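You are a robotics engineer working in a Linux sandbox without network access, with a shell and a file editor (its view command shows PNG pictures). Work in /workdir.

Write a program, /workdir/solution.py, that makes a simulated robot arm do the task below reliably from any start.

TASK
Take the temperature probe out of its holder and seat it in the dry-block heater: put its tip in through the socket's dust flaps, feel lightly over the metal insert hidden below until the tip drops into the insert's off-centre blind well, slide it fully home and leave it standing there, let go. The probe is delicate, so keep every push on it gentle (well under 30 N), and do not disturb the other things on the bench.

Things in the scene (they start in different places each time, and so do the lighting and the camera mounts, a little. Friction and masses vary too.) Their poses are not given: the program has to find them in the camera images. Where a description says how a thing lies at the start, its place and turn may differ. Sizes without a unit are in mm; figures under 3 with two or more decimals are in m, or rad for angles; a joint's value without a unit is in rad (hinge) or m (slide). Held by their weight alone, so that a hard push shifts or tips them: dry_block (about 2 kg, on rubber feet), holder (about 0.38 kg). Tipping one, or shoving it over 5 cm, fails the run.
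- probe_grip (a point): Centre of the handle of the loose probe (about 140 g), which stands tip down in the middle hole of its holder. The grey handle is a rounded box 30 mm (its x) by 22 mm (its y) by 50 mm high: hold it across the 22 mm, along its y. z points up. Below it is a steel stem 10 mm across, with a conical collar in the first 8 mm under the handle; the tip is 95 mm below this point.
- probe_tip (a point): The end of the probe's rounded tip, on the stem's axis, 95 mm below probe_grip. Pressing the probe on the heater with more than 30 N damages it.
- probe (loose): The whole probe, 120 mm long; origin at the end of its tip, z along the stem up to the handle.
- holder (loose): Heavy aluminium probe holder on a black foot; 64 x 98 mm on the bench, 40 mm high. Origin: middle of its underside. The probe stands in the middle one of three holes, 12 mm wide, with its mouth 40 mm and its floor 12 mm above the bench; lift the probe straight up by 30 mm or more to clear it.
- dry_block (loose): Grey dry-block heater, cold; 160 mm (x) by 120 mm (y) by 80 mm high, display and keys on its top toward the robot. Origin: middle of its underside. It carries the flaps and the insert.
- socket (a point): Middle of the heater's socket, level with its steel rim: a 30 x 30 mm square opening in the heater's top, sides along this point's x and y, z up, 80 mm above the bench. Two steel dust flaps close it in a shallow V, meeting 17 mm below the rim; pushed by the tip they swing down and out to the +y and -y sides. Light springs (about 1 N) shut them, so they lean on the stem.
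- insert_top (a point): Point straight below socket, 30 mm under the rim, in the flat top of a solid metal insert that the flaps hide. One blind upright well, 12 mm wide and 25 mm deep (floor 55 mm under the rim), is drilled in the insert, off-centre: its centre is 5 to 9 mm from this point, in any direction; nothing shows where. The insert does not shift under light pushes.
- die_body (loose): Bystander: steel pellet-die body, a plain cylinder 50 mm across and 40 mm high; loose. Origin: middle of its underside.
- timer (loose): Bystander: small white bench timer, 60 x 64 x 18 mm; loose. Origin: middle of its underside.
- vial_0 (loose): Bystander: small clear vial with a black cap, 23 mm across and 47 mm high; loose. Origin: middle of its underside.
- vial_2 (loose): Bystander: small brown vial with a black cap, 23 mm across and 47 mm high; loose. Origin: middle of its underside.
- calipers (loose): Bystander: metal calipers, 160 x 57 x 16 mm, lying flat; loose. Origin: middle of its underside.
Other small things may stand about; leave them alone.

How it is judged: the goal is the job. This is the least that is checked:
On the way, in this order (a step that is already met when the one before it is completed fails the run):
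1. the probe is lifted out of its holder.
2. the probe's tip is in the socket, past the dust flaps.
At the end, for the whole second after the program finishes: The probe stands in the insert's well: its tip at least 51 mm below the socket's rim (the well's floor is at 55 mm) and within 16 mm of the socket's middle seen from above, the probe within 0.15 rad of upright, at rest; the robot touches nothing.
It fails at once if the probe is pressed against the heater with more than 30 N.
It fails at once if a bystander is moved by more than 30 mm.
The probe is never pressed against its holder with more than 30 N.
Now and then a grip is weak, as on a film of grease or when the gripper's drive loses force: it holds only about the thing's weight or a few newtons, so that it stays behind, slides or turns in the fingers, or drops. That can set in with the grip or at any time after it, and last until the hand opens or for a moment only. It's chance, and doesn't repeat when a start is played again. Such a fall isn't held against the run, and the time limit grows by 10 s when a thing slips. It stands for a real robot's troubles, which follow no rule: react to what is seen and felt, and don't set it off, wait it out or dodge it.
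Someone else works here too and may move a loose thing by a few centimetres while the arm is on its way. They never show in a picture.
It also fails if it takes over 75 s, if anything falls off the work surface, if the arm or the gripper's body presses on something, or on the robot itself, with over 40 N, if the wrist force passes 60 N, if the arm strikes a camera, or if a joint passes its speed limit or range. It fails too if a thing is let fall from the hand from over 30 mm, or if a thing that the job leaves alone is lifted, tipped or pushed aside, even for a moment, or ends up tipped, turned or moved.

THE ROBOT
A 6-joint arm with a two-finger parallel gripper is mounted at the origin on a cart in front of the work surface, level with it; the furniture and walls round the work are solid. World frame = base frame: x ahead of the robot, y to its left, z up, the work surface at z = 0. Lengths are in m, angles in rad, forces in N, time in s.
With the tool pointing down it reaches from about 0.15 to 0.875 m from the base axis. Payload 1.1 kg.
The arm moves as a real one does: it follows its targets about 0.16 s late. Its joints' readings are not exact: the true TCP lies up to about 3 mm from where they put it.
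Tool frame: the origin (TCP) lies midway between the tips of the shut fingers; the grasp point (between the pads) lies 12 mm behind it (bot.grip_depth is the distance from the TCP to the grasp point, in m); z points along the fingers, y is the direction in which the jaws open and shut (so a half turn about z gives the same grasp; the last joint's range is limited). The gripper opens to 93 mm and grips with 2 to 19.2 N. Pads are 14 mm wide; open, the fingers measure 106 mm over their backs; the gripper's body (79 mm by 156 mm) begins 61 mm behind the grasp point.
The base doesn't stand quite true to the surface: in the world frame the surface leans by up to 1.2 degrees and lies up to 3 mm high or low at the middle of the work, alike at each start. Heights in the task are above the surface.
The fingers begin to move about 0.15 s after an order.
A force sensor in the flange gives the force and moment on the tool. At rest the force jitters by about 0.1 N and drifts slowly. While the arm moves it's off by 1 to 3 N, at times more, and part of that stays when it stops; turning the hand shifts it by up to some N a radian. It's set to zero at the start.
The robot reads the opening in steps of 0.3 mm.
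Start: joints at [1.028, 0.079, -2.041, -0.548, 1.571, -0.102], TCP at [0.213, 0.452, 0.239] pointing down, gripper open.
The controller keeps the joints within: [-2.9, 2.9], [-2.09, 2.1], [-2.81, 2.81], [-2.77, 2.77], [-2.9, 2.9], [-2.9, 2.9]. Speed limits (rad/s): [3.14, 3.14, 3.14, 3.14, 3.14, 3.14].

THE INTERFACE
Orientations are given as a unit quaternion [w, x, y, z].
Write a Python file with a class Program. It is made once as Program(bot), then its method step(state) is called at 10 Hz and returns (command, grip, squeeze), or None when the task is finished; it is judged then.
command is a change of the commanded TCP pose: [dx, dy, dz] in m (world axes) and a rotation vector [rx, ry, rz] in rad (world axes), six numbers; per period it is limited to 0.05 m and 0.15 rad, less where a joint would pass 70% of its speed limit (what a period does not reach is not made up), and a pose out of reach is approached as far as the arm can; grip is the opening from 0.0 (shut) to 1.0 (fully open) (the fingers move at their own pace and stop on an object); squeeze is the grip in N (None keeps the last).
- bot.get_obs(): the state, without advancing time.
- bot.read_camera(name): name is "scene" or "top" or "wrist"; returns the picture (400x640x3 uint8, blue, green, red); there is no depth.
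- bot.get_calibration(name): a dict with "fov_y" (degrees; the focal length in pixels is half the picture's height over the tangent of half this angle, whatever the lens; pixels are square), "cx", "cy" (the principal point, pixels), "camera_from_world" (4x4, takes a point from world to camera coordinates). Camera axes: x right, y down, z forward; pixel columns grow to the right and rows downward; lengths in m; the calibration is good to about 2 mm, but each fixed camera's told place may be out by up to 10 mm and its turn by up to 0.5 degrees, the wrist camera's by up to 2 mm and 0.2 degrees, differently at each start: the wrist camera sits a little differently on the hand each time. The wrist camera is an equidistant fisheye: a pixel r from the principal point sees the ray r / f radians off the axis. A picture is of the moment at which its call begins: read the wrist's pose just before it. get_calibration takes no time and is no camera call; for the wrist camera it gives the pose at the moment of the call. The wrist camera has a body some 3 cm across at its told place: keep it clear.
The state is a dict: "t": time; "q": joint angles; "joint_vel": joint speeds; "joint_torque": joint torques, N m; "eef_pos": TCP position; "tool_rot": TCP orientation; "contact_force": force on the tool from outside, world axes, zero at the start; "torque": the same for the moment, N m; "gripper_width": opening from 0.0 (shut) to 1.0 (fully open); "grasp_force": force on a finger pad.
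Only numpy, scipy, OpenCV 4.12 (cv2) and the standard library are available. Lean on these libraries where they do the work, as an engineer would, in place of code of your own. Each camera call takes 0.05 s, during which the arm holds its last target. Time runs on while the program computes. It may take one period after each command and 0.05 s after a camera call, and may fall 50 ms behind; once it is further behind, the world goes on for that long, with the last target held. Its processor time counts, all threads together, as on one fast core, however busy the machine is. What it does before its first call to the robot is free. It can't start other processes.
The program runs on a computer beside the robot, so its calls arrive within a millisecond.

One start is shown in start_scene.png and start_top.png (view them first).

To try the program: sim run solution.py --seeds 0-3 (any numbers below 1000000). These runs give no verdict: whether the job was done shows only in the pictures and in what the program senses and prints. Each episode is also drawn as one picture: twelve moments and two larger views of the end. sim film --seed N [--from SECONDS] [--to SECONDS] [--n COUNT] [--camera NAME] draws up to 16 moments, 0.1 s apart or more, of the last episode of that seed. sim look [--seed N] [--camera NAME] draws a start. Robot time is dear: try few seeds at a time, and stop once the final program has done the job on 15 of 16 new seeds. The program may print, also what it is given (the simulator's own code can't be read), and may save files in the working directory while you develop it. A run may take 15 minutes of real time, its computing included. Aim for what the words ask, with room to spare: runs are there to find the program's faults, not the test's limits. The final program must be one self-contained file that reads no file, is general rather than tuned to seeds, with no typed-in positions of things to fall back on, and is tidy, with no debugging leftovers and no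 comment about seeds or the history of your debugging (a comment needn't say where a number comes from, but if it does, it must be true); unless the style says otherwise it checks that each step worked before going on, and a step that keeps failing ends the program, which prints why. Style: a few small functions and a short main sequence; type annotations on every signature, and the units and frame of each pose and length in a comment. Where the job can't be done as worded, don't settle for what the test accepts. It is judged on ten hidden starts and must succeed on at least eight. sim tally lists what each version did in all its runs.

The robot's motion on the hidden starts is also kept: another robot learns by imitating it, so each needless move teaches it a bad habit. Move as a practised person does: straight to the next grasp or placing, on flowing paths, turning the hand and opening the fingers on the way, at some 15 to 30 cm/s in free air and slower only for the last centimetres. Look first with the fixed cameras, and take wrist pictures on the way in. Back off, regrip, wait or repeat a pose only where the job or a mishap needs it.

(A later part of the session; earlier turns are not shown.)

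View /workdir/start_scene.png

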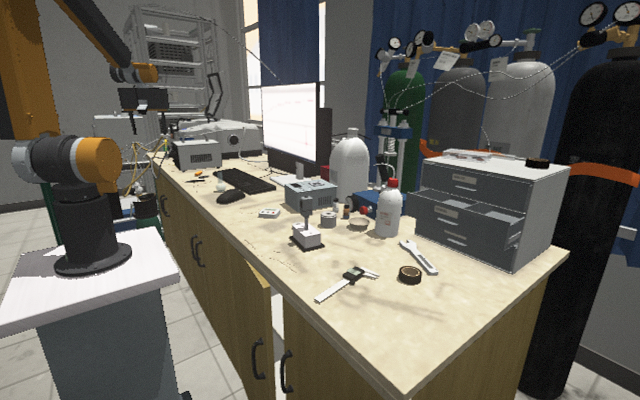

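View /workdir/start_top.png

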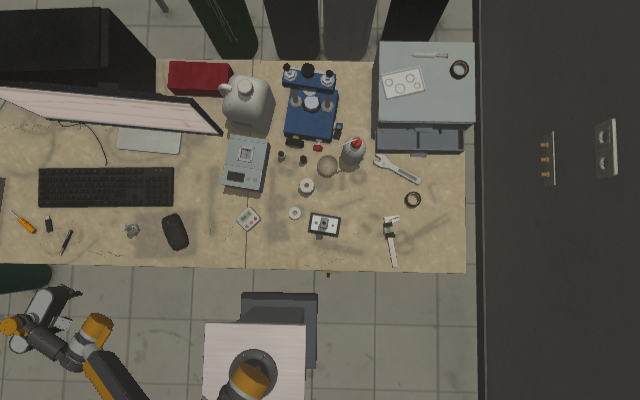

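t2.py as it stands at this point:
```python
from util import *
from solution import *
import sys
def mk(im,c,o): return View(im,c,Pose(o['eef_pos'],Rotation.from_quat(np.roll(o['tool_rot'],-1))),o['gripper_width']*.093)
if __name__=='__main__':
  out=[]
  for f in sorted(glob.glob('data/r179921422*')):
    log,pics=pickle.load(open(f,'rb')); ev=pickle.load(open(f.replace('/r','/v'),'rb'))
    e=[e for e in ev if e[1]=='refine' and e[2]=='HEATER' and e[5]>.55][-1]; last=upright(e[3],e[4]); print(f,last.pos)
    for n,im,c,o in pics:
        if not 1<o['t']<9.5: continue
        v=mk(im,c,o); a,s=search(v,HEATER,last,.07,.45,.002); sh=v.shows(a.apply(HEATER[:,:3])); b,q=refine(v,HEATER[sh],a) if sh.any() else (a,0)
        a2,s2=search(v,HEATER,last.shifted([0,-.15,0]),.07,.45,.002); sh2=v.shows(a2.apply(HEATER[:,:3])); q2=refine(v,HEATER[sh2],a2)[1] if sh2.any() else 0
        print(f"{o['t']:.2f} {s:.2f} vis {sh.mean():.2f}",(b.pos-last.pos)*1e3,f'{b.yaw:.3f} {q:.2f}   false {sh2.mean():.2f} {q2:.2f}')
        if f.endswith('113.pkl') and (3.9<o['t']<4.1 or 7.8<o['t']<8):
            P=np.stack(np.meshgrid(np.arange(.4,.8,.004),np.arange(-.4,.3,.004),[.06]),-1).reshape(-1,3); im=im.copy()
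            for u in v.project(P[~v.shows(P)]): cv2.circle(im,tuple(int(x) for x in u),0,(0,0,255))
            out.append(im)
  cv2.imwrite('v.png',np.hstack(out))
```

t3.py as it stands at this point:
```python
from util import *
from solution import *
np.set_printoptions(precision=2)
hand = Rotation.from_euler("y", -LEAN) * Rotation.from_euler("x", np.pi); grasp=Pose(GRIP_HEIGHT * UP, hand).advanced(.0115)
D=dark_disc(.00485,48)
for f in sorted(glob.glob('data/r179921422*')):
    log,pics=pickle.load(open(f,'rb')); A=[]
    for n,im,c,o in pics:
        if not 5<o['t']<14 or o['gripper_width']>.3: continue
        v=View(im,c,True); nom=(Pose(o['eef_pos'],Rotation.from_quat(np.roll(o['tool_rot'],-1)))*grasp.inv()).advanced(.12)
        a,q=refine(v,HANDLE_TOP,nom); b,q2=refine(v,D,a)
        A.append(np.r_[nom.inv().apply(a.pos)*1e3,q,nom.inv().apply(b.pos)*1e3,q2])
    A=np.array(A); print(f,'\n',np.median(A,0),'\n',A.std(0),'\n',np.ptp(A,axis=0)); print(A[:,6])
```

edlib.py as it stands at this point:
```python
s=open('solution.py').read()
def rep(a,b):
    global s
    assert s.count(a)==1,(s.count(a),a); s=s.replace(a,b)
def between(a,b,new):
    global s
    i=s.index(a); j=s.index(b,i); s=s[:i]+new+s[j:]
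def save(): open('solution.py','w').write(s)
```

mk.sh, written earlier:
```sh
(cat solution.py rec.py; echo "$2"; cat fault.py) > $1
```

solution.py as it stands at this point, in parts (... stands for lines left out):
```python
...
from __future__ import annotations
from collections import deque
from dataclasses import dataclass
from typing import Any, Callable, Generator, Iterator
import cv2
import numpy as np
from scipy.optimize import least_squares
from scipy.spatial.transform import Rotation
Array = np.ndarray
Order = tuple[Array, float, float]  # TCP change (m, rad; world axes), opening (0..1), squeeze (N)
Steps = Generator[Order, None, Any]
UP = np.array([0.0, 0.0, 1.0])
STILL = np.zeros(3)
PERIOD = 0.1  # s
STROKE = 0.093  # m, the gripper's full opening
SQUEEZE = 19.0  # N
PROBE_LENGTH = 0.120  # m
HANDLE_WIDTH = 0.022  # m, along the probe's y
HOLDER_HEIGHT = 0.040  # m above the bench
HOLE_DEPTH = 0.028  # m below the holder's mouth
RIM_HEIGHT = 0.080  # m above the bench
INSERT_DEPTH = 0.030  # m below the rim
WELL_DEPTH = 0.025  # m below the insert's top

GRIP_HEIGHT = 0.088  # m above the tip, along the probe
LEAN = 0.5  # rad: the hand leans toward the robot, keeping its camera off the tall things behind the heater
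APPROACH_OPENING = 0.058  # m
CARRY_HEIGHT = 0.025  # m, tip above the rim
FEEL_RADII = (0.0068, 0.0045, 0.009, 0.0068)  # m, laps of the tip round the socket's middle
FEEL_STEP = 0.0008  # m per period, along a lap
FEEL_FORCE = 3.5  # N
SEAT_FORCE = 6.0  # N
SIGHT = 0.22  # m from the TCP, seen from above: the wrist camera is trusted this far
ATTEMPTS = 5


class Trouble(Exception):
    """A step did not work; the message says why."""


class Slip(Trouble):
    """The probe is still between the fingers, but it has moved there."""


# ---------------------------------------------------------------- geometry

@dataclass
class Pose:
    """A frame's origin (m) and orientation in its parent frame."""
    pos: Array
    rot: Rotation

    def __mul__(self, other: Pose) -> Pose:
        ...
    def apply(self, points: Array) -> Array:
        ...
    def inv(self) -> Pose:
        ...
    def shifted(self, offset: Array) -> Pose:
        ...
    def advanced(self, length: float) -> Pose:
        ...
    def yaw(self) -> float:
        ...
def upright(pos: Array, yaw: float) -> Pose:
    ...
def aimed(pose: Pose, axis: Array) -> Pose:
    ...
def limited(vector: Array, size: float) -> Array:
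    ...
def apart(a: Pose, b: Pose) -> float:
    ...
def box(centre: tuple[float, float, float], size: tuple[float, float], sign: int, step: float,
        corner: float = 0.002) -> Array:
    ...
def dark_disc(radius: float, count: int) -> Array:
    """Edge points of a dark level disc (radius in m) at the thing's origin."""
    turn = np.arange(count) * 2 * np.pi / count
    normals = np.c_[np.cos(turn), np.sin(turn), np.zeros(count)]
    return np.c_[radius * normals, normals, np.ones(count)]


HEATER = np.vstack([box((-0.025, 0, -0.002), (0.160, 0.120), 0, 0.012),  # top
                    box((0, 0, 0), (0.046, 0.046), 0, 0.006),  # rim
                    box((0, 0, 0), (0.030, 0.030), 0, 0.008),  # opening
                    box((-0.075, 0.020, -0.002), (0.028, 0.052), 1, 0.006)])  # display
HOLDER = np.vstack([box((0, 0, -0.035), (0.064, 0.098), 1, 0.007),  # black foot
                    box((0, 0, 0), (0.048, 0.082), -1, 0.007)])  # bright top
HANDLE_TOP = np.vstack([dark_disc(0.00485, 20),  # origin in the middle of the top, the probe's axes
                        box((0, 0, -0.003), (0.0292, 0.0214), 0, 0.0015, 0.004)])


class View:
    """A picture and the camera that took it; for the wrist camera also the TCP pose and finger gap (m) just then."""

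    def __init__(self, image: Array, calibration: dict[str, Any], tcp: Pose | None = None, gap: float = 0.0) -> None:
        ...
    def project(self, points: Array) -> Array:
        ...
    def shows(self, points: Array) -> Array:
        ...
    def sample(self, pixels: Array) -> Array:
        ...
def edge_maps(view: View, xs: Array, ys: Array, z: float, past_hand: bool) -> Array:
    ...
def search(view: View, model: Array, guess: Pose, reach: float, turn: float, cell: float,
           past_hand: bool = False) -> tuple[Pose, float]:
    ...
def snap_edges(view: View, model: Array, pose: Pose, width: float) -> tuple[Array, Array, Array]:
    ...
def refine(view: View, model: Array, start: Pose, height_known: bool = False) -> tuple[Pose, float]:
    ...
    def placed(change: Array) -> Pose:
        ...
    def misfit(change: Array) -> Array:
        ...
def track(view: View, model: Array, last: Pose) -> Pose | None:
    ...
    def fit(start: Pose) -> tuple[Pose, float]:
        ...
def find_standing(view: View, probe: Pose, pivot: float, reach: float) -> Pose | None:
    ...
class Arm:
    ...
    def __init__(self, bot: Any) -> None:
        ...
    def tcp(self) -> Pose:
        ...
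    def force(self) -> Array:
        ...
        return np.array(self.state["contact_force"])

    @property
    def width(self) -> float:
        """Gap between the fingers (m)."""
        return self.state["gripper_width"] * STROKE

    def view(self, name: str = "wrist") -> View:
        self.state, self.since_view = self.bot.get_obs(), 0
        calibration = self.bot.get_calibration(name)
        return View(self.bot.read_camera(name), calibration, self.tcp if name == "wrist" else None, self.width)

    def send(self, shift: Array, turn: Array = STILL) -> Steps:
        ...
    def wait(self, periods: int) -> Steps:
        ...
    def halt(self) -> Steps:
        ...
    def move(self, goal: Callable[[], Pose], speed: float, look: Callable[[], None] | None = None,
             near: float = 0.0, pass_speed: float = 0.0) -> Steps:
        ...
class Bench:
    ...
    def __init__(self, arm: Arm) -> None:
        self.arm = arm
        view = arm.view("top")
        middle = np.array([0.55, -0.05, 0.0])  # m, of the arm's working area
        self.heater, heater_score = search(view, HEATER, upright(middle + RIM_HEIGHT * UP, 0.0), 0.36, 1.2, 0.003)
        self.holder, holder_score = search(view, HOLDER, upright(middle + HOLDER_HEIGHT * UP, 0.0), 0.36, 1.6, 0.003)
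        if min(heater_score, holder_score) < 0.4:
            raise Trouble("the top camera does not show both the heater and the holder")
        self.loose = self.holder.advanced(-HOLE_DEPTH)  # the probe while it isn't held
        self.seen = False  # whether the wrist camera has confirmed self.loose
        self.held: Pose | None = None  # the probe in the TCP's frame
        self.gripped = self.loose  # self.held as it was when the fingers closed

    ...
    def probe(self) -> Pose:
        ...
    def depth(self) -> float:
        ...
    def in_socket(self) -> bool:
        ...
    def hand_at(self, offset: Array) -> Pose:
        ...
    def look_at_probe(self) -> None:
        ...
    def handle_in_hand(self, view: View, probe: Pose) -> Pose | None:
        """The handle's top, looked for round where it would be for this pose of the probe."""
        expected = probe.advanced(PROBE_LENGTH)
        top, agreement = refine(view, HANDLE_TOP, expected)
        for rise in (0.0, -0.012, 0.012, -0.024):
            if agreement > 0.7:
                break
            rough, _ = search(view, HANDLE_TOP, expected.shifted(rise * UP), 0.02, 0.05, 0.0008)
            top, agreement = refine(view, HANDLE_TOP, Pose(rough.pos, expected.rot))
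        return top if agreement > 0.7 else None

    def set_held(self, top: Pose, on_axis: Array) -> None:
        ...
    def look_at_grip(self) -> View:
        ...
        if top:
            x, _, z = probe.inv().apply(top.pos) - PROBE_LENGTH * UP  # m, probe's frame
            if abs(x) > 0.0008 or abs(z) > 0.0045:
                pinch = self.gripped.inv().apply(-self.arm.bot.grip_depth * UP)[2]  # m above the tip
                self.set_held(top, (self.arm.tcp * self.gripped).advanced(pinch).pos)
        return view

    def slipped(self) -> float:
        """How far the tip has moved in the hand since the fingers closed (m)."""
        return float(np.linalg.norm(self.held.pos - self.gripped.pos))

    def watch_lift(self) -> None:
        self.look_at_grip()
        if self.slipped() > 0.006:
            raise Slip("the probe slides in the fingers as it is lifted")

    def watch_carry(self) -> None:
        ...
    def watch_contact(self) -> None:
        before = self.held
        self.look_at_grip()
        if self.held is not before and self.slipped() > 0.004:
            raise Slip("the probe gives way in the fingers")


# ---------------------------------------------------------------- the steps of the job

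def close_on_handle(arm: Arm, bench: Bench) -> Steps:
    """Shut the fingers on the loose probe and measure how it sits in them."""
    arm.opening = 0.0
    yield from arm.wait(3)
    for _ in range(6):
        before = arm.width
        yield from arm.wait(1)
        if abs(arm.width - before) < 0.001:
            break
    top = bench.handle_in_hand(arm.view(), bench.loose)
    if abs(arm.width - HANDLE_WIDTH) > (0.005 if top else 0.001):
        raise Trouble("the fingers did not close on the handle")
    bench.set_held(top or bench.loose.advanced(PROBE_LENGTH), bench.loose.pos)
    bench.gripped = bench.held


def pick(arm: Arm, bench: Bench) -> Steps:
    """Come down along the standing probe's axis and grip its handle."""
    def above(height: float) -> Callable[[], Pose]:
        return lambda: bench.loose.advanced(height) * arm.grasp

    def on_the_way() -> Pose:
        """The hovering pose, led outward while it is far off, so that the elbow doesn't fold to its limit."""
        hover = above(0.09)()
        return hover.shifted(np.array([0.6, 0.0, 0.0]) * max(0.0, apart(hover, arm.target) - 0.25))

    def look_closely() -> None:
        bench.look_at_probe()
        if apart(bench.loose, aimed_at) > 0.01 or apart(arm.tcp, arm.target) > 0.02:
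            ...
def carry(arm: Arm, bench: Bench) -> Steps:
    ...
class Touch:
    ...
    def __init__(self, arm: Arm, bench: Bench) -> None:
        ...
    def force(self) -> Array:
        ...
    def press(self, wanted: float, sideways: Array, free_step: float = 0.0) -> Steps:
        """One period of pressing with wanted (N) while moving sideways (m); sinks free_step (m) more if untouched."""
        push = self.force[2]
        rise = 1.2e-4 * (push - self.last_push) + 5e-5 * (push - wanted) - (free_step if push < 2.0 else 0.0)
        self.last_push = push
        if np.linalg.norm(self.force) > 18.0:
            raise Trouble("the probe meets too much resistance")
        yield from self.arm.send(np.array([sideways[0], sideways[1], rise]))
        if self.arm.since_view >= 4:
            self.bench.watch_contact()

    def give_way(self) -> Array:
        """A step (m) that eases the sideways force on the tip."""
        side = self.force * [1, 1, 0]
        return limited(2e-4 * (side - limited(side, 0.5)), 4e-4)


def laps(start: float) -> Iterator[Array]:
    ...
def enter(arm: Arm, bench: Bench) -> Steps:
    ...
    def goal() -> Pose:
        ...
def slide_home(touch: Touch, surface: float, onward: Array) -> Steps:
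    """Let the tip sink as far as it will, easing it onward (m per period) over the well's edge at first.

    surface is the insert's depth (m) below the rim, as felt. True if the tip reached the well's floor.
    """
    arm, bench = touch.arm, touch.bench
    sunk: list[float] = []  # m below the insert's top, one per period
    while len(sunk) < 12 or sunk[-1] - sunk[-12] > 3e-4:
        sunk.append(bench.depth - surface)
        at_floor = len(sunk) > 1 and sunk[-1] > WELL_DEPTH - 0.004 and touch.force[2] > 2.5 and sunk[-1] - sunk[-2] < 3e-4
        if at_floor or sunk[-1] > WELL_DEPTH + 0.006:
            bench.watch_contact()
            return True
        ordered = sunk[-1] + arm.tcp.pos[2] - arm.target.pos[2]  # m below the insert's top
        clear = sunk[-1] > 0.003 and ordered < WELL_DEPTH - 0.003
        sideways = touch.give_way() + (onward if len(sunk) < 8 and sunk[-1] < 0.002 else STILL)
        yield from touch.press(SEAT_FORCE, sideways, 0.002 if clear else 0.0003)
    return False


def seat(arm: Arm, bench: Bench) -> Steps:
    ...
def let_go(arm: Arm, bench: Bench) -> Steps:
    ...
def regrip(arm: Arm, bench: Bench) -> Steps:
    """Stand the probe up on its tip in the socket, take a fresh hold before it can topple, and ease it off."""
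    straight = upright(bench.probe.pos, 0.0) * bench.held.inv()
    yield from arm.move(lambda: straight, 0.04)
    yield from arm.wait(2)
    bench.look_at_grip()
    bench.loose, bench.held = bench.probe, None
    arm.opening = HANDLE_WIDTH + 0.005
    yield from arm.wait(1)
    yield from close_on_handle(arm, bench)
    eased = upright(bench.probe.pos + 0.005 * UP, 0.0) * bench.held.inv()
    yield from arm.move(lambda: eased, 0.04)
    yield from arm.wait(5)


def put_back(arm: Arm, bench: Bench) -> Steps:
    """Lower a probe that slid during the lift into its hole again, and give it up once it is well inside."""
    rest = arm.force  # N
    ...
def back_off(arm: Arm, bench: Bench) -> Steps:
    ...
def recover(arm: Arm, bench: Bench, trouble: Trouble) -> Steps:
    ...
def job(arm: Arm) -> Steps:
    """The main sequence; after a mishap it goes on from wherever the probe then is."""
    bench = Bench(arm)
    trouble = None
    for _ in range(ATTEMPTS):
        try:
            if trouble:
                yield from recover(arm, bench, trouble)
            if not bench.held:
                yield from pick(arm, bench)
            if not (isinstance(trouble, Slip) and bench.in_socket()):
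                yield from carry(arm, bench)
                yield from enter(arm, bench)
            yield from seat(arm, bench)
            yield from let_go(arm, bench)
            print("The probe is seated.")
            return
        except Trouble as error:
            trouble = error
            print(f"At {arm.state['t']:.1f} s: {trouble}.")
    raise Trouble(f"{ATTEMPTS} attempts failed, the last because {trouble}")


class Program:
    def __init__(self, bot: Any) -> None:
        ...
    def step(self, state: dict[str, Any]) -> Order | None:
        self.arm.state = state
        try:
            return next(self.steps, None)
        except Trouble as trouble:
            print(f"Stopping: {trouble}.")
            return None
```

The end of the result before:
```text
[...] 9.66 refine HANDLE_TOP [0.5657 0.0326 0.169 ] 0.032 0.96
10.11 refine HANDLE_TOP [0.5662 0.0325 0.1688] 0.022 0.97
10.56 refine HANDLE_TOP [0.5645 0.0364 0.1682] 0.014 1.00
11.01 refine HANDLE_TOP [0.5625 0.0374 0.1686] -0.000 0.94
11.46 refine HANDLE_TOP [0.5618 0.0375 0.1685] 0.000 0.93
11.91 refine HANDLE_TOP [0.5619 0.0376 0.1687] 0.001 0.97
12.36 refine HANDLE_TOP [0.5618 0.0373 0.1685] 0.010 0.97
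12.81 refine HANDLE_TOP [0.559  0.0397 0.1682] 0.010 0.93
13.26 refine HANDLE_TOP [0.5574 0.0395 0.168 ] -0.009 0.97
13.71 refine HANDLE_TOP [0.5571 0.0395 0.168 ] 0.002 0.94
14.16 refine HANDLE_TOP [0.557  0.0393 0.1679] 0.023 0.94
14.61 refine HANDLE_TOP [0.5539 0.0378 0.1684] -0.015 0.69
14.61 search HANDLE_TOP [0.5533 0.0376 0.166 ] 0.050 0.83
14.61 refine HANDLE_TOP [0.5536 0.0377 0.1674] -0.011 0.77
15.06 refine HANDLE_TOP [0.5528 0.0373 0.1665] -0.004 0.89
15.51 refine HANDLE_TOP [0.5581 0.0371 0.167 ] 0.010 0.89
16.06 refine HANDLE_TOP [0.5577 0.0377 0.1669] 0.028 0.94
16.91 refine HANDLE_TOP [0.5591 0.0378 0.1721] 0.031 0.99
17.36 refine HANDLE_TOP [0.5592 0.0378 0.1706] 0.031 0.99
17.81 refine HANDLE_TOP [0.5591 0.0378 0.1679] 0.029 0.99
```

```bash
cd /workdir; cat > t3.py <<'E'
from t2 import *
np.set_printoptions(precision=1,linewidth=250,floatmode='fixed')
hand = Rotation.from_euler("y", -LEAN) * Rotation.from_euler("x", np.pi); grasp=Pose(GRIP_HEIGHT * UP, hand).advanced(.0115)
D=dark_disc(.00485,48)
for f in sorted(glob.glob('data/r17992144*')+glob.glob('data/r17992145*')+glob.glob('data/r17992150*')):
    log,pics=load(f); A=[]
    for n,im,c,o in pics:
        if not 4<o['t']<13 or o['gripper_width']>.3: continue
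        v=mk(im,c,o); nom=(v.tcp*grasp.inv()).advanced(.12)
        a,q=refine(v,HANDLE_TOP,nom); b,q2=refine(v,D,a,True)
        A.append(np.r_[nom.inv().apply(a.pos)*1e3,q,nom.inv().apply(b.pos)*1e3,q2])
    A=np.array(A); print(f,A[0],A[:,3].min()); print('  x ',A[:,0]-A[0,0]);print('  xd',A[:,4]-A[0,4]);print('  z ',A[:,2]-A[0,2])
E
python3 t3.py
```

```text
data/r1799214481.126.pkl [ 0.1 -0.4  1.7  1.0  0.1 -0.6  1.7  1.0] 0.8571428571428571
  x  [ 0.0  0.0 -0.1 -0.1  0.2  0.1  0.1  0.2  0.1  0.2  0.3  0.3  0.3  0.3  0.3  0.4  0.6  0.7  0.8  0.7]
  xd [0.0 0.0 0.0 0.0 0.1 0.1 0.1 0.1 0.1 0.1 0.1 0.0 0.0 0.0 0.0 0.2 0.4 0.5 0.6 0.6]
  z  [ 0.0 -0.1 -0.7 -0.5  0.5  1.3  1.6  0.7  1.3  0.8  0.9 -0.2  0.0 -0.1 -0.5  0.2  0.5 -0.0 -0.2  1.0]
data/r1799214533.972.pkl [-0.6  0.7  4.4  0.9 -0.5  0.7  4.5  1.0] 0.8142857142857143
  x  [ 0.0 -0.0 -0.2  0.0  0.1  0.1  0.2  0.3  0.3  0.4  0.4  0.4  0.4  0.6  0.7  1.0  0.8  0.6  0.6  0.6  0.5]
  xd [ 0.0 -0.0 -0.1 -0.0 -0.0 -0.0 -0.0 -0.1 -0.1 -0.1 -0.1 -0.2 -0.1 -0.0  0.2  0.5  0.4  0.2  0.2  0.2  0.1]
  z  [ 0.0 -0.0 -1.1 -0.4  0.5 -0.1 -0.3 -1.1 -0.9 -1.0 -1.2 -1.0 -1.2 -1.7 -1.4 -1.4 -0.9 -1.1 -1.1 -1.4 -1.3]
data/r1799214533.973.pkl [-0.4 -0.3  5.1  1.0 -0.4 -0.4  5.1  1.0] 0.9285714285714286
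  x  [ 0.0 -0.1 -0.0  0.0 -0.0 -0.0 -0.0  0.0  0.0  0.0  0.0  0.0  0.0  0.2 -0.0 -0.2 -0.2 -0.2 -0.2 -0.1]
  xd [ 0.0 -0.2 -0.1 -0.1 -0.1 -0.0 -0.1 -0.1 -0.1 -0.1 -0.0 -0.1 -0.1  0.1 -0.2 -0.3 -0.3 -0.3 -0.2 -0.2]
  z  [0.0 0.0 0.3 0.5 0.4 0.4 0.7 0.6 0.6 0.6 0.6 0.7 0.5 0.6 0.3 0.6 0.8 0.5 0.5 0.5]
data/r1799214533.990.pkl [-0.3 -0.9  1.6  0.8 -0.4 -0.8  1.6  0.9] 0.7571428571428571
  x  [ 0.0 -0.2 -0.3 -0.1  0.0  0.1  0.1 -0.0  0.1 -0.1 -0.0 -0.1  0.1 -0.1  0.1  0.1  0.3  0.1  0.1  0.4  0.3]
  xd [ 0.0 -0.0 -0.0 -0.0 -0.1 -0.1 -0.1 -0.1 -0.1 -0.1 -0.1 -0.1 -0.1 -0.1 -0.1  0.0  0.1 -0.0 -0.0  0.0  0.1]
  z  [ 0.0  1.0 -0.1  0.1 -0.1 -0.2 -0.1 -0.3 -0.1 -0.7 -0.6 -1.0 -0.4 -1.2 -0.5 -1.1 -0.7 -0.8 -0.4 -0.2 -0.3]
data/r1799214534.066.pkl [-0.1 -0.3 -0.2  1.0  0.1 -0.3 -0.1  1.0] 0.8428571428571429
  x  [ 0.0 -0.1 -0.0  0.2  0.2  0.2  0.3  0.2  0.2  0.2  0.2  0.3  0.2  0.3  0.2  0.3  0.3  0.2  0.1 -0.1  0.2]
  xd [ 0.0 -0.1 -0.0  0.1  0.0  0.1  0.1  0.0  0.1  0.0 -0.0  0.1  0.0  0.1  0.0  0.1  0.1 -0.0 -0.1 -0.3 -0.0]
  z  [ 0.0 -0.1  0.6  1.2  1.7  1.3  1.8  1.3  1.5  1.0  0.9  1.8  1.2  2.1  1.5  1.2  1.7  2.1  1.8  1.8  1.1]
data/r1799214579.346.pkl [ 0.2 -0.3  2.7  0.9  0.2 -0.4  2.7  1.0] 0.7714285714285715
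  x  [ 0.0  0.0 -0.0  0.1  0.1 -0.1 -0.2 -0.2 -0.2 -0.1 -0.1  0.1 -0.2 -0.3  0.1  0.0  0.1  0.1  0.1  0.1  0.1]
  xd [ 0.0  0.0  0.0  0.0  0.0 -0.0 -0.0 -0.0 -0.0 -0.0 -0.0  0.1 -0.1 -0.1 -0.0 -0.0  0.0  0.0  0.0  0.0  0.0]
  z  [ 0.0  0.1 -0.0  0.4  0.7 -0.3 -0.6 -0.8 -0.8 -1.0 -1.0 -0.1 -1.5 -0.9  1.0  1.0  1.1  0.9  0.9  0.8  0.8]
data/r1799215015.950.pkl [-1.3 -2.0 -2.7  0.9 -1.4 -2.1 -2.7  1.0] 0.7285714285714285
  x  [ 0.0  0.1 -0.2  0.0 -0.0  0.0 -0.0 -0.1 -0.1 -0.1 -0.1  0.1 -0.0 -0.0 -0.1  0.0 -0.0 -0.1  0.1  0.0  0.3]
  xd [ 0.0  0.0 -0.0  0.1  0.1  0.1  0.1  0.1  0.0  0.1  0.0  0.1  0.0  0.1 -0.0  0.1  0.1  0.0  0.2  0.1  0.3]
  z  [ 0.0 -2.0 -3.1 -0.2 -0.4  0.3 -0.0 -0.3 -0.2 -0.3 -0.0  1.7 -0.5 -0.4 -1.0  0.4 -0.4 -0.2  0.6 -0.5 -1.4]
data/r1799215016.028.pkl [-0.1 -0.1  4.1  0.9 -0.0 -0.2  4.1  1.0] 0.8857142857142857
  x  [ 0.0 -0.1 -0.1  0.1  0.1  0.1  0.1  0.1  0.1  0.1  0.1  0.2  0.1  0.1  0.3 -0.1 -0.3 -0.0 -0.3 -0.0]
  xd [ 0.0 -0.1 -0.1 -0.1 -0.1 -0.0 -0.0 -0.0 -0.0 -0.0 -0.1 -0.1 -0.1 -0.1  0.2 -0.3 -0.5 -0.2 -0.4 -0.1]
  z  [ 0.0 -0.3 -0.4  0.2  0.3  0.5  0.6  0.8  0.7  0.8  0.7  0.3  0.4  0.4  0.6  0.7  0.6  0.7  0.4  0.6]
```

```bash
cd /workdir; python3 - <<'E'
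from edlib import *
rep('''class Slip(Trouble):
    """The probe is still between the fingers, but it has moved there."""
''','''class Slip(Trouble):
    """The probe is still between the fingers, but they don't hold it firmly."""


class GiveUp(Exception):
    """The job can't go on; the message says why."""
''')
rep('raise Trouble("the top camera','raise GiveUp("the top camera')
rep('raise Trouble(f"{ATTEMPTS}','raise GiveUp(f"{ATTEMPTS}')
rep('''        except Trouble as trouble:
            print(f"Stopping: {trouble}.")''','''        except GiveUp as reason:
            print(f"Stopping: {reason}.")''')
rep('''HANDLE_TOP = np.vstack([dark_disc(0.00485, 20),  # origin in the middle of the top, the probe's axes
                        box((0, 0, -0.003), (0.0292, 0.0214), 0, 0.0015, 0.004)])''','''DISC = dark_disc(0.00485, 24)  # on the handle's top; origin in its middle, the probe's axes
HANDLE_TOP = np.vstack([DISC, box((0, 0, -0.003), (0.0292, 0.0214), 0, 0.0015, 0.004)])''')
rep("LEAN = 0.5 ","PAD_MIDDLE = 0.019  # m behind the TCP: the probe turns about this point when it gives way\nLEAN = 0.5 ")
between("        return top if agreement > 0.7 else None","    def slipped",'''        if agreement <= 0.7:
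            return None
        return Pose(refine(view, DISC, top, height_known=True)[0].pos, top.rot)

    def set_held(self, top: Array, axis: Array) -> None:
        """Place the probe in the hand from its handle's top (m, world) and the direction of its axis."""
        to_hand = self.arm.tcp.inv()
        square = Pose(to_hand.apply(top), self.arm.grasp.rot.inv())
        axis = to_hand.rot.apply(axis) * [1, 0, 1]  # TCP's frame; the pads keep the axis square to y
        if axis @ square.rot.apply(UP) < np.cos(0.45) * np.linalg.norm(axis):
            raise GiveUp("the probe has turned too far in the fingers")
        self.held = aimed(square, axis).advanced(-PROBE_LENGTH)

    def look_at_grip(self) -> View:
        """Follow the probe as it slides or turns between the pads."""
        view = self.arm.view()
        if self.arm.width < HANDLE_WIDTH - 0.004:
            self.loose, self.held = self.probe, None
            raise Trouble("the probe has left the fingers")
        top = self.handle_in_hand(view, self.probe)
        if top and np.any(np.abs(self.probe.inv().apply(top.pos) - PROBE_LENGTH * UP) > [0.0008, 0.003, 0.0045]):
            at_first = self.arm.tcp * self.gripped
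            x, _, z = at_first.inv().apply(top.pos)  # m, frame of the probe as it was gripped
            lever = z - self.gripped.inv().apply(-PAD_MIDDLE * UP)[2]  # m
            pitch = np.clip(x / max(lever, 0.022), -0.25, 0.25)
            self.set_held(top.pos, at_first.rot.apply([np.tan(pitch), 0.0, 1.0]))
        return view

''')
rep('''        if self.slipped() > 0.006:''','''        if self.slipped() > 0.006 or not self.arm.firm:''')
rep("self.slipped() > 0.004:","self.slipped() > 0.005:")
rep('''    def view(self, name''','''    @property
    def firm(self) -> bool:
        """Whether the fingers press about as hard as ordered."""
        return self.state["grasp_force"] > SQUEEZE / 2

    def view(self, name''')
between("def close_on_handle","def pick",'''def close_on_handle(arm: Arm, bench: Bench) -> Steps:
    """Shut the fingers on the loose probe, afresh if they close weakly, and measure how it sits in them."""
    for again in range(3):
        if again:
            arm.opening = HANDLE_WIDTH + 0.005
            yield from arm.wait(1)
        arm.opening = 0.0
        yield from arm.wait(3)
        for _ in range(6):
            before = arm.width
            yield from arm.wait(1)
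            if abs(arm.width - before) < 0.001:
                break
        if arm.firm or arm.width < HANDLE_WIDTH / 2:
            break
    seen = bench.handle_in_hand(arm.view(), bench.loose)
    if abs(arm.width - HANDLE_WIDTH) > (0.005 if seen else 0.001):
        raise Trouble("the fingers did not close on the handle")
    top = (seen or bench.loose.advanced(PROBE_LENGTH)).pos
    bench.set_held(top, top - bench.loose.pos)
    bench.gripped = bench.held


''')
rep("(free_step if push < 2.0 else 0.0)","(free_step if push < 0.55 * wanted else 0.0)")
rep('''        yield from self.arm.send(np.array([sideways''','''        if not self.arm.firm:
            raise Slip("the fingers have lost their force")
        yield from self.arm.send(np.array([sideways''')
between("    def give_way","def laps",'''    def give_way(self, gain: float) -> Array:
        """A step (m) that eases the sideways force on the tip, by gain (m/N) of it."""
        side = self.force * [1, 1, 0]
        return limited(gain * (side - limited(side, 0.4)), 4e-4)


''')
rep("len(sunk) < 12 or sunk[-1] - sunk[-12] > 3e-4","len(sunk) < 16 or sunk[-1] - sunk[-16] > 3e-4")
rep('''        sideways = touch.give_way() + (onward if len(sunk) < 8 and sunk[-1] < 0.002 else STILL)
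''','''        on_edge = sunk[-1] < 0.002
        sideways = touch.give_way(4e-4 if on_edge else 2e-4) + (onward if on_edge and len(sunk) < 7 else STILL)
''')
rep('''    yield from arm.move(lambda: eased, 0.04)
    yield from arm.wait(5)
''','''    yield from arm.move(lambda: eased, 0.04)
    yield from arm.wait(5)
    top = bench.handle_in_hand(arm.view(), bench.probe)  # with the tip free, the pads have squared the handle
    if top:
        bench.set_held(top.pos, bench.probe.rot.apply(UP))
        bench.gripped = bench.held
''')
save()
E
cat > t5.py <<'E'
from t2 import *
np.set_printoptions(precision=1,linewidth=250,floatmode='fixed')
for f in sorted(glob.glob('data/r17992144*')+glob.glob('data/r17992145*')+glob.glob('data/r17992150*')):
    log,pics=load(f); ev=pickle.load(open(f.replace('/r','/v'),'rb'))
    tg=[p[3]['t'] for p in pics if p[3]['gripper_width']<.3][0]; top=[e for e in ev if e[0]==tg and e[2]=='HANDLE_TOP'][0][3]
    h=[e for e in ev if e[0]<tg and e[1]=='search' and e[2]=='HOLDER'][-1]; h=upright([h[3][0],h[3][1],top[2]-.0915],h[4]); S=[]
    for n,im,c,o in [p for p in pics if p[3]['t']<tg][-4:]:
        v=mk(im,c,o); r=[]
        for M in (HOLDER,HOLDER[HOLDER[:,6]>0],HOLDER[HOLDER[:,6]<0]):
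            a=refine(v,HOLDER,h,True)[0]; sh=v.shows(a.apply(M[:,:3])); b,q=refine(v,M[sh],a); r.append((b.pos[2]-h.pos[2])*1e3)
        S.append(np.array(r))
    print(round(h.pos[2],4),*S)
E
python3 t5.py; sh mk.sh f2.py "MODE='loose'; SPAN=.4; GAP=23; WHEN=lambda b: True"; sim run f2.py --seeds 32-33 | grep -v drawn
```

```text
0.0361 [-5.3 -2.9 -7.6] [-3.3 -0.7 -6.0] [-0.8  0.2 -6.9] [-1.4 -0.4 -5.9]
0.037 [-2.2 -1.5 -7.1] [-3.6 -1.3 -7.7] [-5.2 -0.2 -8.5] [-0.4  1.1 -9.6]
0.0387 [-3.3 -2.4 -8.1] [-4.1 -3.5 -6.9] [-5.8 -3.1 -6.6] [-5.7 -2.7 -7.1]
0.0353 [-3.1 -2.5 -5.4] [-1.8 -1.3 -4.7] [-2.4 -0.4 -4.6] [-2.5 -0.5 -4.0]
0.0359 [-1.0  0.1 -4.5] [-1.3  1.4 -5.3] [-2.9  2.0 -4.9] [ 0.4  2.8 -4.9]
0.0397 [-3.6 -0.1 -6.1] [-3.0 -0.2 -5.2] [-3.0  0.8 -7.3] [-2.6  4.0 -6.8]
0.0333 [ 1.7  2.9 -4.3] [ 1.2  4.2 -5.8] [ 2.1  5.5 -2.6] [ 3.3  5.8 -3.9]
0.0358 [-3.4 -4.1 -4.5] [-6.7 -4.3 -7.5] [-5.3 -3.2 -6.7] [-4.3 -0.8 -7.7]
seed 32: ran (18.35 s, 0.3 s of it while the program computed)
  peaks (forces smoothed over 0.04 s; joint_speed as a share of its limit): {'wrist_N': 4.71, 'joint_speed': 0.24}
  printed:
    data/r1799215388.868.pkl
      pick 0.0-5.2 None tip [ -30.5 -394.5  -73.3] slip 0.0
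       fault on 5.25
    At 5.6 s: the probe slides in the fingers as it is lifted.
      put_back 6.0-6.1 None tip [ -31.3 -393.3  -71. ] slip None
      back_off 6.1-6.7 None tip [ -31.3 -393.3  -71. ] slip None
      pick 6.7-8.2 None tip [ -30.9 -394.   -73.4] slip 0.0
      carry 8.2-10.9 None tip [ -3.1 -24.4  24.2] slip 0.0
      slide_home 14.2-16.1 True tip [  7.3   4.3 -56.3] slip 0.0
      seat 12.2-16.1 None tip [  7.3   4.3 -56.3] slip 0.0
    The probe is seated.
    heater [0.5161 0.0604 0.0779] holder [ 0.4484 -0.3137  0.0353]
seed 33: ran (22.62 s, 0.22 s of it while the program computed)
  peaks (forces smoothed over 0.04 s; joint_speed as a share of its limit): {'wrist_N': 5.79, 'joint_speed': 0.41}; upsets: ['dry_block was moved 18 mm at 11.2 s']
  printed:
    data/r1799215388.916.pkl
      pick 0.0-5.3 None tip [ -92.5 -539.9  -70.7] slip 0.0
       fault on 5.2667
    At 5.6 s: the probe slides in the fingers as it is lifted.
      put_back 6.0-6.1 None tip [ -89.6 -539.9  -71.9] slip None
      back_off 6.1-6.7 None tip [ -89.6 -539.9  -71.9] slip None
      pick 6.7-8.4 None tip [ -92.2 -539.8  -70.9] slip 0.0
      carry 8.4-11.9 None tip [-10.  -16.6  26.5] slip 0.0
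      slide_home 17.7-20.3 True tip [ -3.6  -4.1 -55. ] slip 0.0
      seat 13.1-20.3 None tip [ -3.6  -4.1 -55. ] slip 0.0
    The probe is seated.
    heater [0.6779 0.1678 0.0796] holder [ 0.4628 -0.3463  0.0329]
2 run
```

```bash
cd /workdir; sed -i 's/(0.048, 0.082)/(0.046, 0.080)/' solution.py; cat solution.py rec.py > dev.py; sim run dev.py --seeds 100-111 | grep -v -e drawn -e '  pick' -e '  carry' -e printed
```

```text
seed 100: ran (15.36 s, 0.31 s of it while the program computed)
  peaks (forces smoothed over 0.04 s; joint_speed as a share of its limit): {'wrist_N': 4.19, 'joint_speed': 0.23}
    data/r1799215476.441.pkl
      slide_home 10.9-13.1 True tip [  5.8   4.9 -56.2] slip 0.5
      seat 8.6-13.1 None tip [  5.8   4.9 -56.2] slip 0.5
    The probe is seated.
    heater [0.631  0.0963 0.0765] holder [ 0.6023 -0.2081  0.0371]
seed 101: ran (14.9 s, 0.25 s of it while the program computed)
  peaks (forces smoothed over 0.04 s; joint_speed as a share of its limit): {'wrist_N': 4.06, 'joint_speed': 0.28}
    data/r1799215476.304.pkl
      slide_home 10.9-12.6 True tip [  5.8  -1.9 -55.8] slip 0.0
      seat 8.4-12.6 None tip [  5.8  -1.9 -55.8] slip 0.0
    The probe is seated.
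    heater [0.6233 0.17   0.0787] holder [ 0.4289 -0.2014  0.0383]
seed 102: ran (15.87 s, 0.32 s of it while the program computed)
  peaks (forces smoothed over 0.04 s; joint_speed as a share of its limit): {'wrist_N': 5.52, 'joint_speed': 0.27}; upsets: ['dry_block was moved 26 mm at 1.9 s']
    data/r1799215476.364.pkl
      slide_home 11.0-13.6 True tip [ -0.6   6.3 -54.5] slip 0.0
      seat 8.5-13.6 None tip [ -0.6   6.3 -54.5] slip 0.0
    The probe is seated.
    heater [0.533  0.1108 0.0767] holder [ 0.4245 -0.2138  0.0362]
seed 103: ran (15.52 s, 0.37 s of it while the program computed)
  peaks (forces smoothed over 0.04 s; joint_speed as a share of its limit): {'wrist_N': 6.63, 'joint_speed': 0.23}; upsets: ['dry_block was moved 18 mm at 2.1 s']
    data/r1799215476.290.pkl
      slide_home 11.4-13.2 True tip [  8.3  -1.7 -55.9] slip 0.0
      seat 9.0-13.2 None tip [  8.3  -1.7 -55.9] slip 0.0
    The probe is seated.
    heater [0.5971 0.0038 0.0771] holder [ 0.4771 -0.3389  0.0367]
seed 104: ran (15.53 s, 0.23 s of it while the program computed)
  peaks (forces smoothed over 0.04 s; joint_speed as a share of its limit): {'wrist_N': 5.61, 'joint_speed': 0.28}
    data/r1799215515.936.pkl
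      slide_home 10.6-13.2 True tip [  0.7   7.8 -55.6] slip 0.0
      seat 8.1-13.2 None tip [  0.7   7.8 -55.6] slip 0.0
    The probe is seated.
    heater [0.5812 0.0538 0.0779] holder [ 0.424  -0.2462  0.038 ]
seed 105: ran (19.87 s, 0.17 s of it while the program computed)
  peaks (forces smoothed over 0.04 s; joint_speed as a share of its limit): {'wrist_N': 5.79, 'joint_speed': 0.25}; upsets: ['dry_block was moved 29 mm at 7.5 s']
    data/r1799215516.465.pkl
      slide_home 15.2-17.6 True tip [ -0.7  -6.8 -57.3] slip 0.0
      seat 9.3-17.6 None tip [ -0.7  -6.8 -57.3] slip 0.0
    The probe is seated.
    heater [0.6603 0.1859 0.0789] holder [ 0.4345 -0.2514  0.0378]
seed 106: ran (6.09 s, 0.24 s of it while the program computed)
  peaks (forces smoothed over 0.04 s; joint_speed as a share of its limit): {'wrist_N': 0.85, 'joint_speed': 0.32}
    data/r1799215518.796.pkl
    At 1.9 s: the wrist camera does not find the probe.
      back_off 2.3-2.7 None tip [-243.  246.  -68.] slip None
    At 2.8 s: the wrist camera does not find the probe.
      back_off 3.1-3.4 None tip [-243.  246.  -68.] slip None
    At 3.4 s: the wrist camera does not find the probe.
      back_off 3.8-4.1 None tip [-243.  246.  -68.] slip None
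    At 4.1 s: the wrist camera does not find the probe.
      back_off 4.4-4.7 None tip [-243.  246.  -68.] slip None
    At 4.7 s: the wrist camera does not find the probe.
    Stopping: 5 attempts failed, the last because the wrist camera does not find the probe.
    heater [0.67 0.01 0.08] holder [0.427 0.256 0.04 ]
seed 107: ran (16.97 s, 0.28 s of it while the program computed)
  peaks (forces smoothed over 0.04 s; joint_speed as a share of its limit): {'wrist_N': 5.84, 'joint_speed': 0.4}
    data/r1799215536.722.pkl
      slide_home 12.3-14.7 True tip [ -5.5  -0.7 -54.1] slip 0.0
      seat 8.2-14.7 None tip [ -5.5  -0.7 -54.1] slip 0.0
    The probe is seated.
    heater [0.5035 0.0386 0.0772] holder [ 0.5646 -0.2256  0.0374]
seed 108: ran (19.32 s, 0.23 s of it while the program computed)
  peaks (forces smoothed over 0.04 s; joint_speed as a share of its limit): {'wrist_N': 7.8, 'joint_speed': 0.4}; upsets: ['dry_block was moved 27 mm at 2.0 s']
    data/r1799215546.264.pkl
      slide_home 14.2-17.0 True tip [  4.9  -3.4 -52.2] slip 4.7
      seat 8.6-17.0 None tip [  4.9  -3.4 -52.2] slip 4.7
    The probe is seated.
    heater [0.6053 0.0292 0.0761] holder [ 0.5458 -0.2858  0.0368]
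seed 109: ran (14.82 s, 0.33 s of it while the program computed)
  peaks (forces smoothed over 0.04 s; joint_speed as a share of its limit): {'wrist_N': 2.79, 'joint_speed': 0.2}
    data/r1799215552.851.pkl
      slide_home 10.4-12.5 True tip [  4.1   4.1 -54.3] slip 0.0
      seat 8.6-12.5 None tip [  4.1   4.1 -54.3] slip 0.0
    The probe is seated.
    heater [0.66   0.0775 0.0783] holder [ 0.5848 -0.2136  0.0386]
seed 110: ran (18.09 s, 0.19 s of it while the program computed)
  peaks (forces smoothed over 0.04 s; joint_speed as a share of its limit): {'wrist_N': 5.79, 'joint_speed': 0.23}
    data/r1799215579.330.pkl
      slide_home 13.2-15.8 True tip [ -2.7  -2.4 -52.6] slip 5.7
      seat 9.0-15.8 None tip [ -2.7  -2.4 -52.6] slip 5.7
    The probe is seated.
    heater [0.6339 0.1562 0.0786] holder [ 0.5611 -0.2515  0.0384]
seed 111: ran (18.41 s, 0.21 s of it while the program computed)
  peaks (forces smoothed over 0.04 s; joint_speed as a share of its limit): {'wrist_N': 5.34, 'joint_speed': 0.3}
    data/r1799215587.831.pkl
      slide_home 13.9-16.1 True tip [ -4.   -3.7 -53.3] slip 0.0
      seat 9.2-16.1 None tip [ -4.   -3.7 -53.3] slip 0.0
    The probe is seated.
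    heater [ 0.6496 -0.0233  0.0774] holder [ 0.4453 -0.3824  0.0367]
12 run
```

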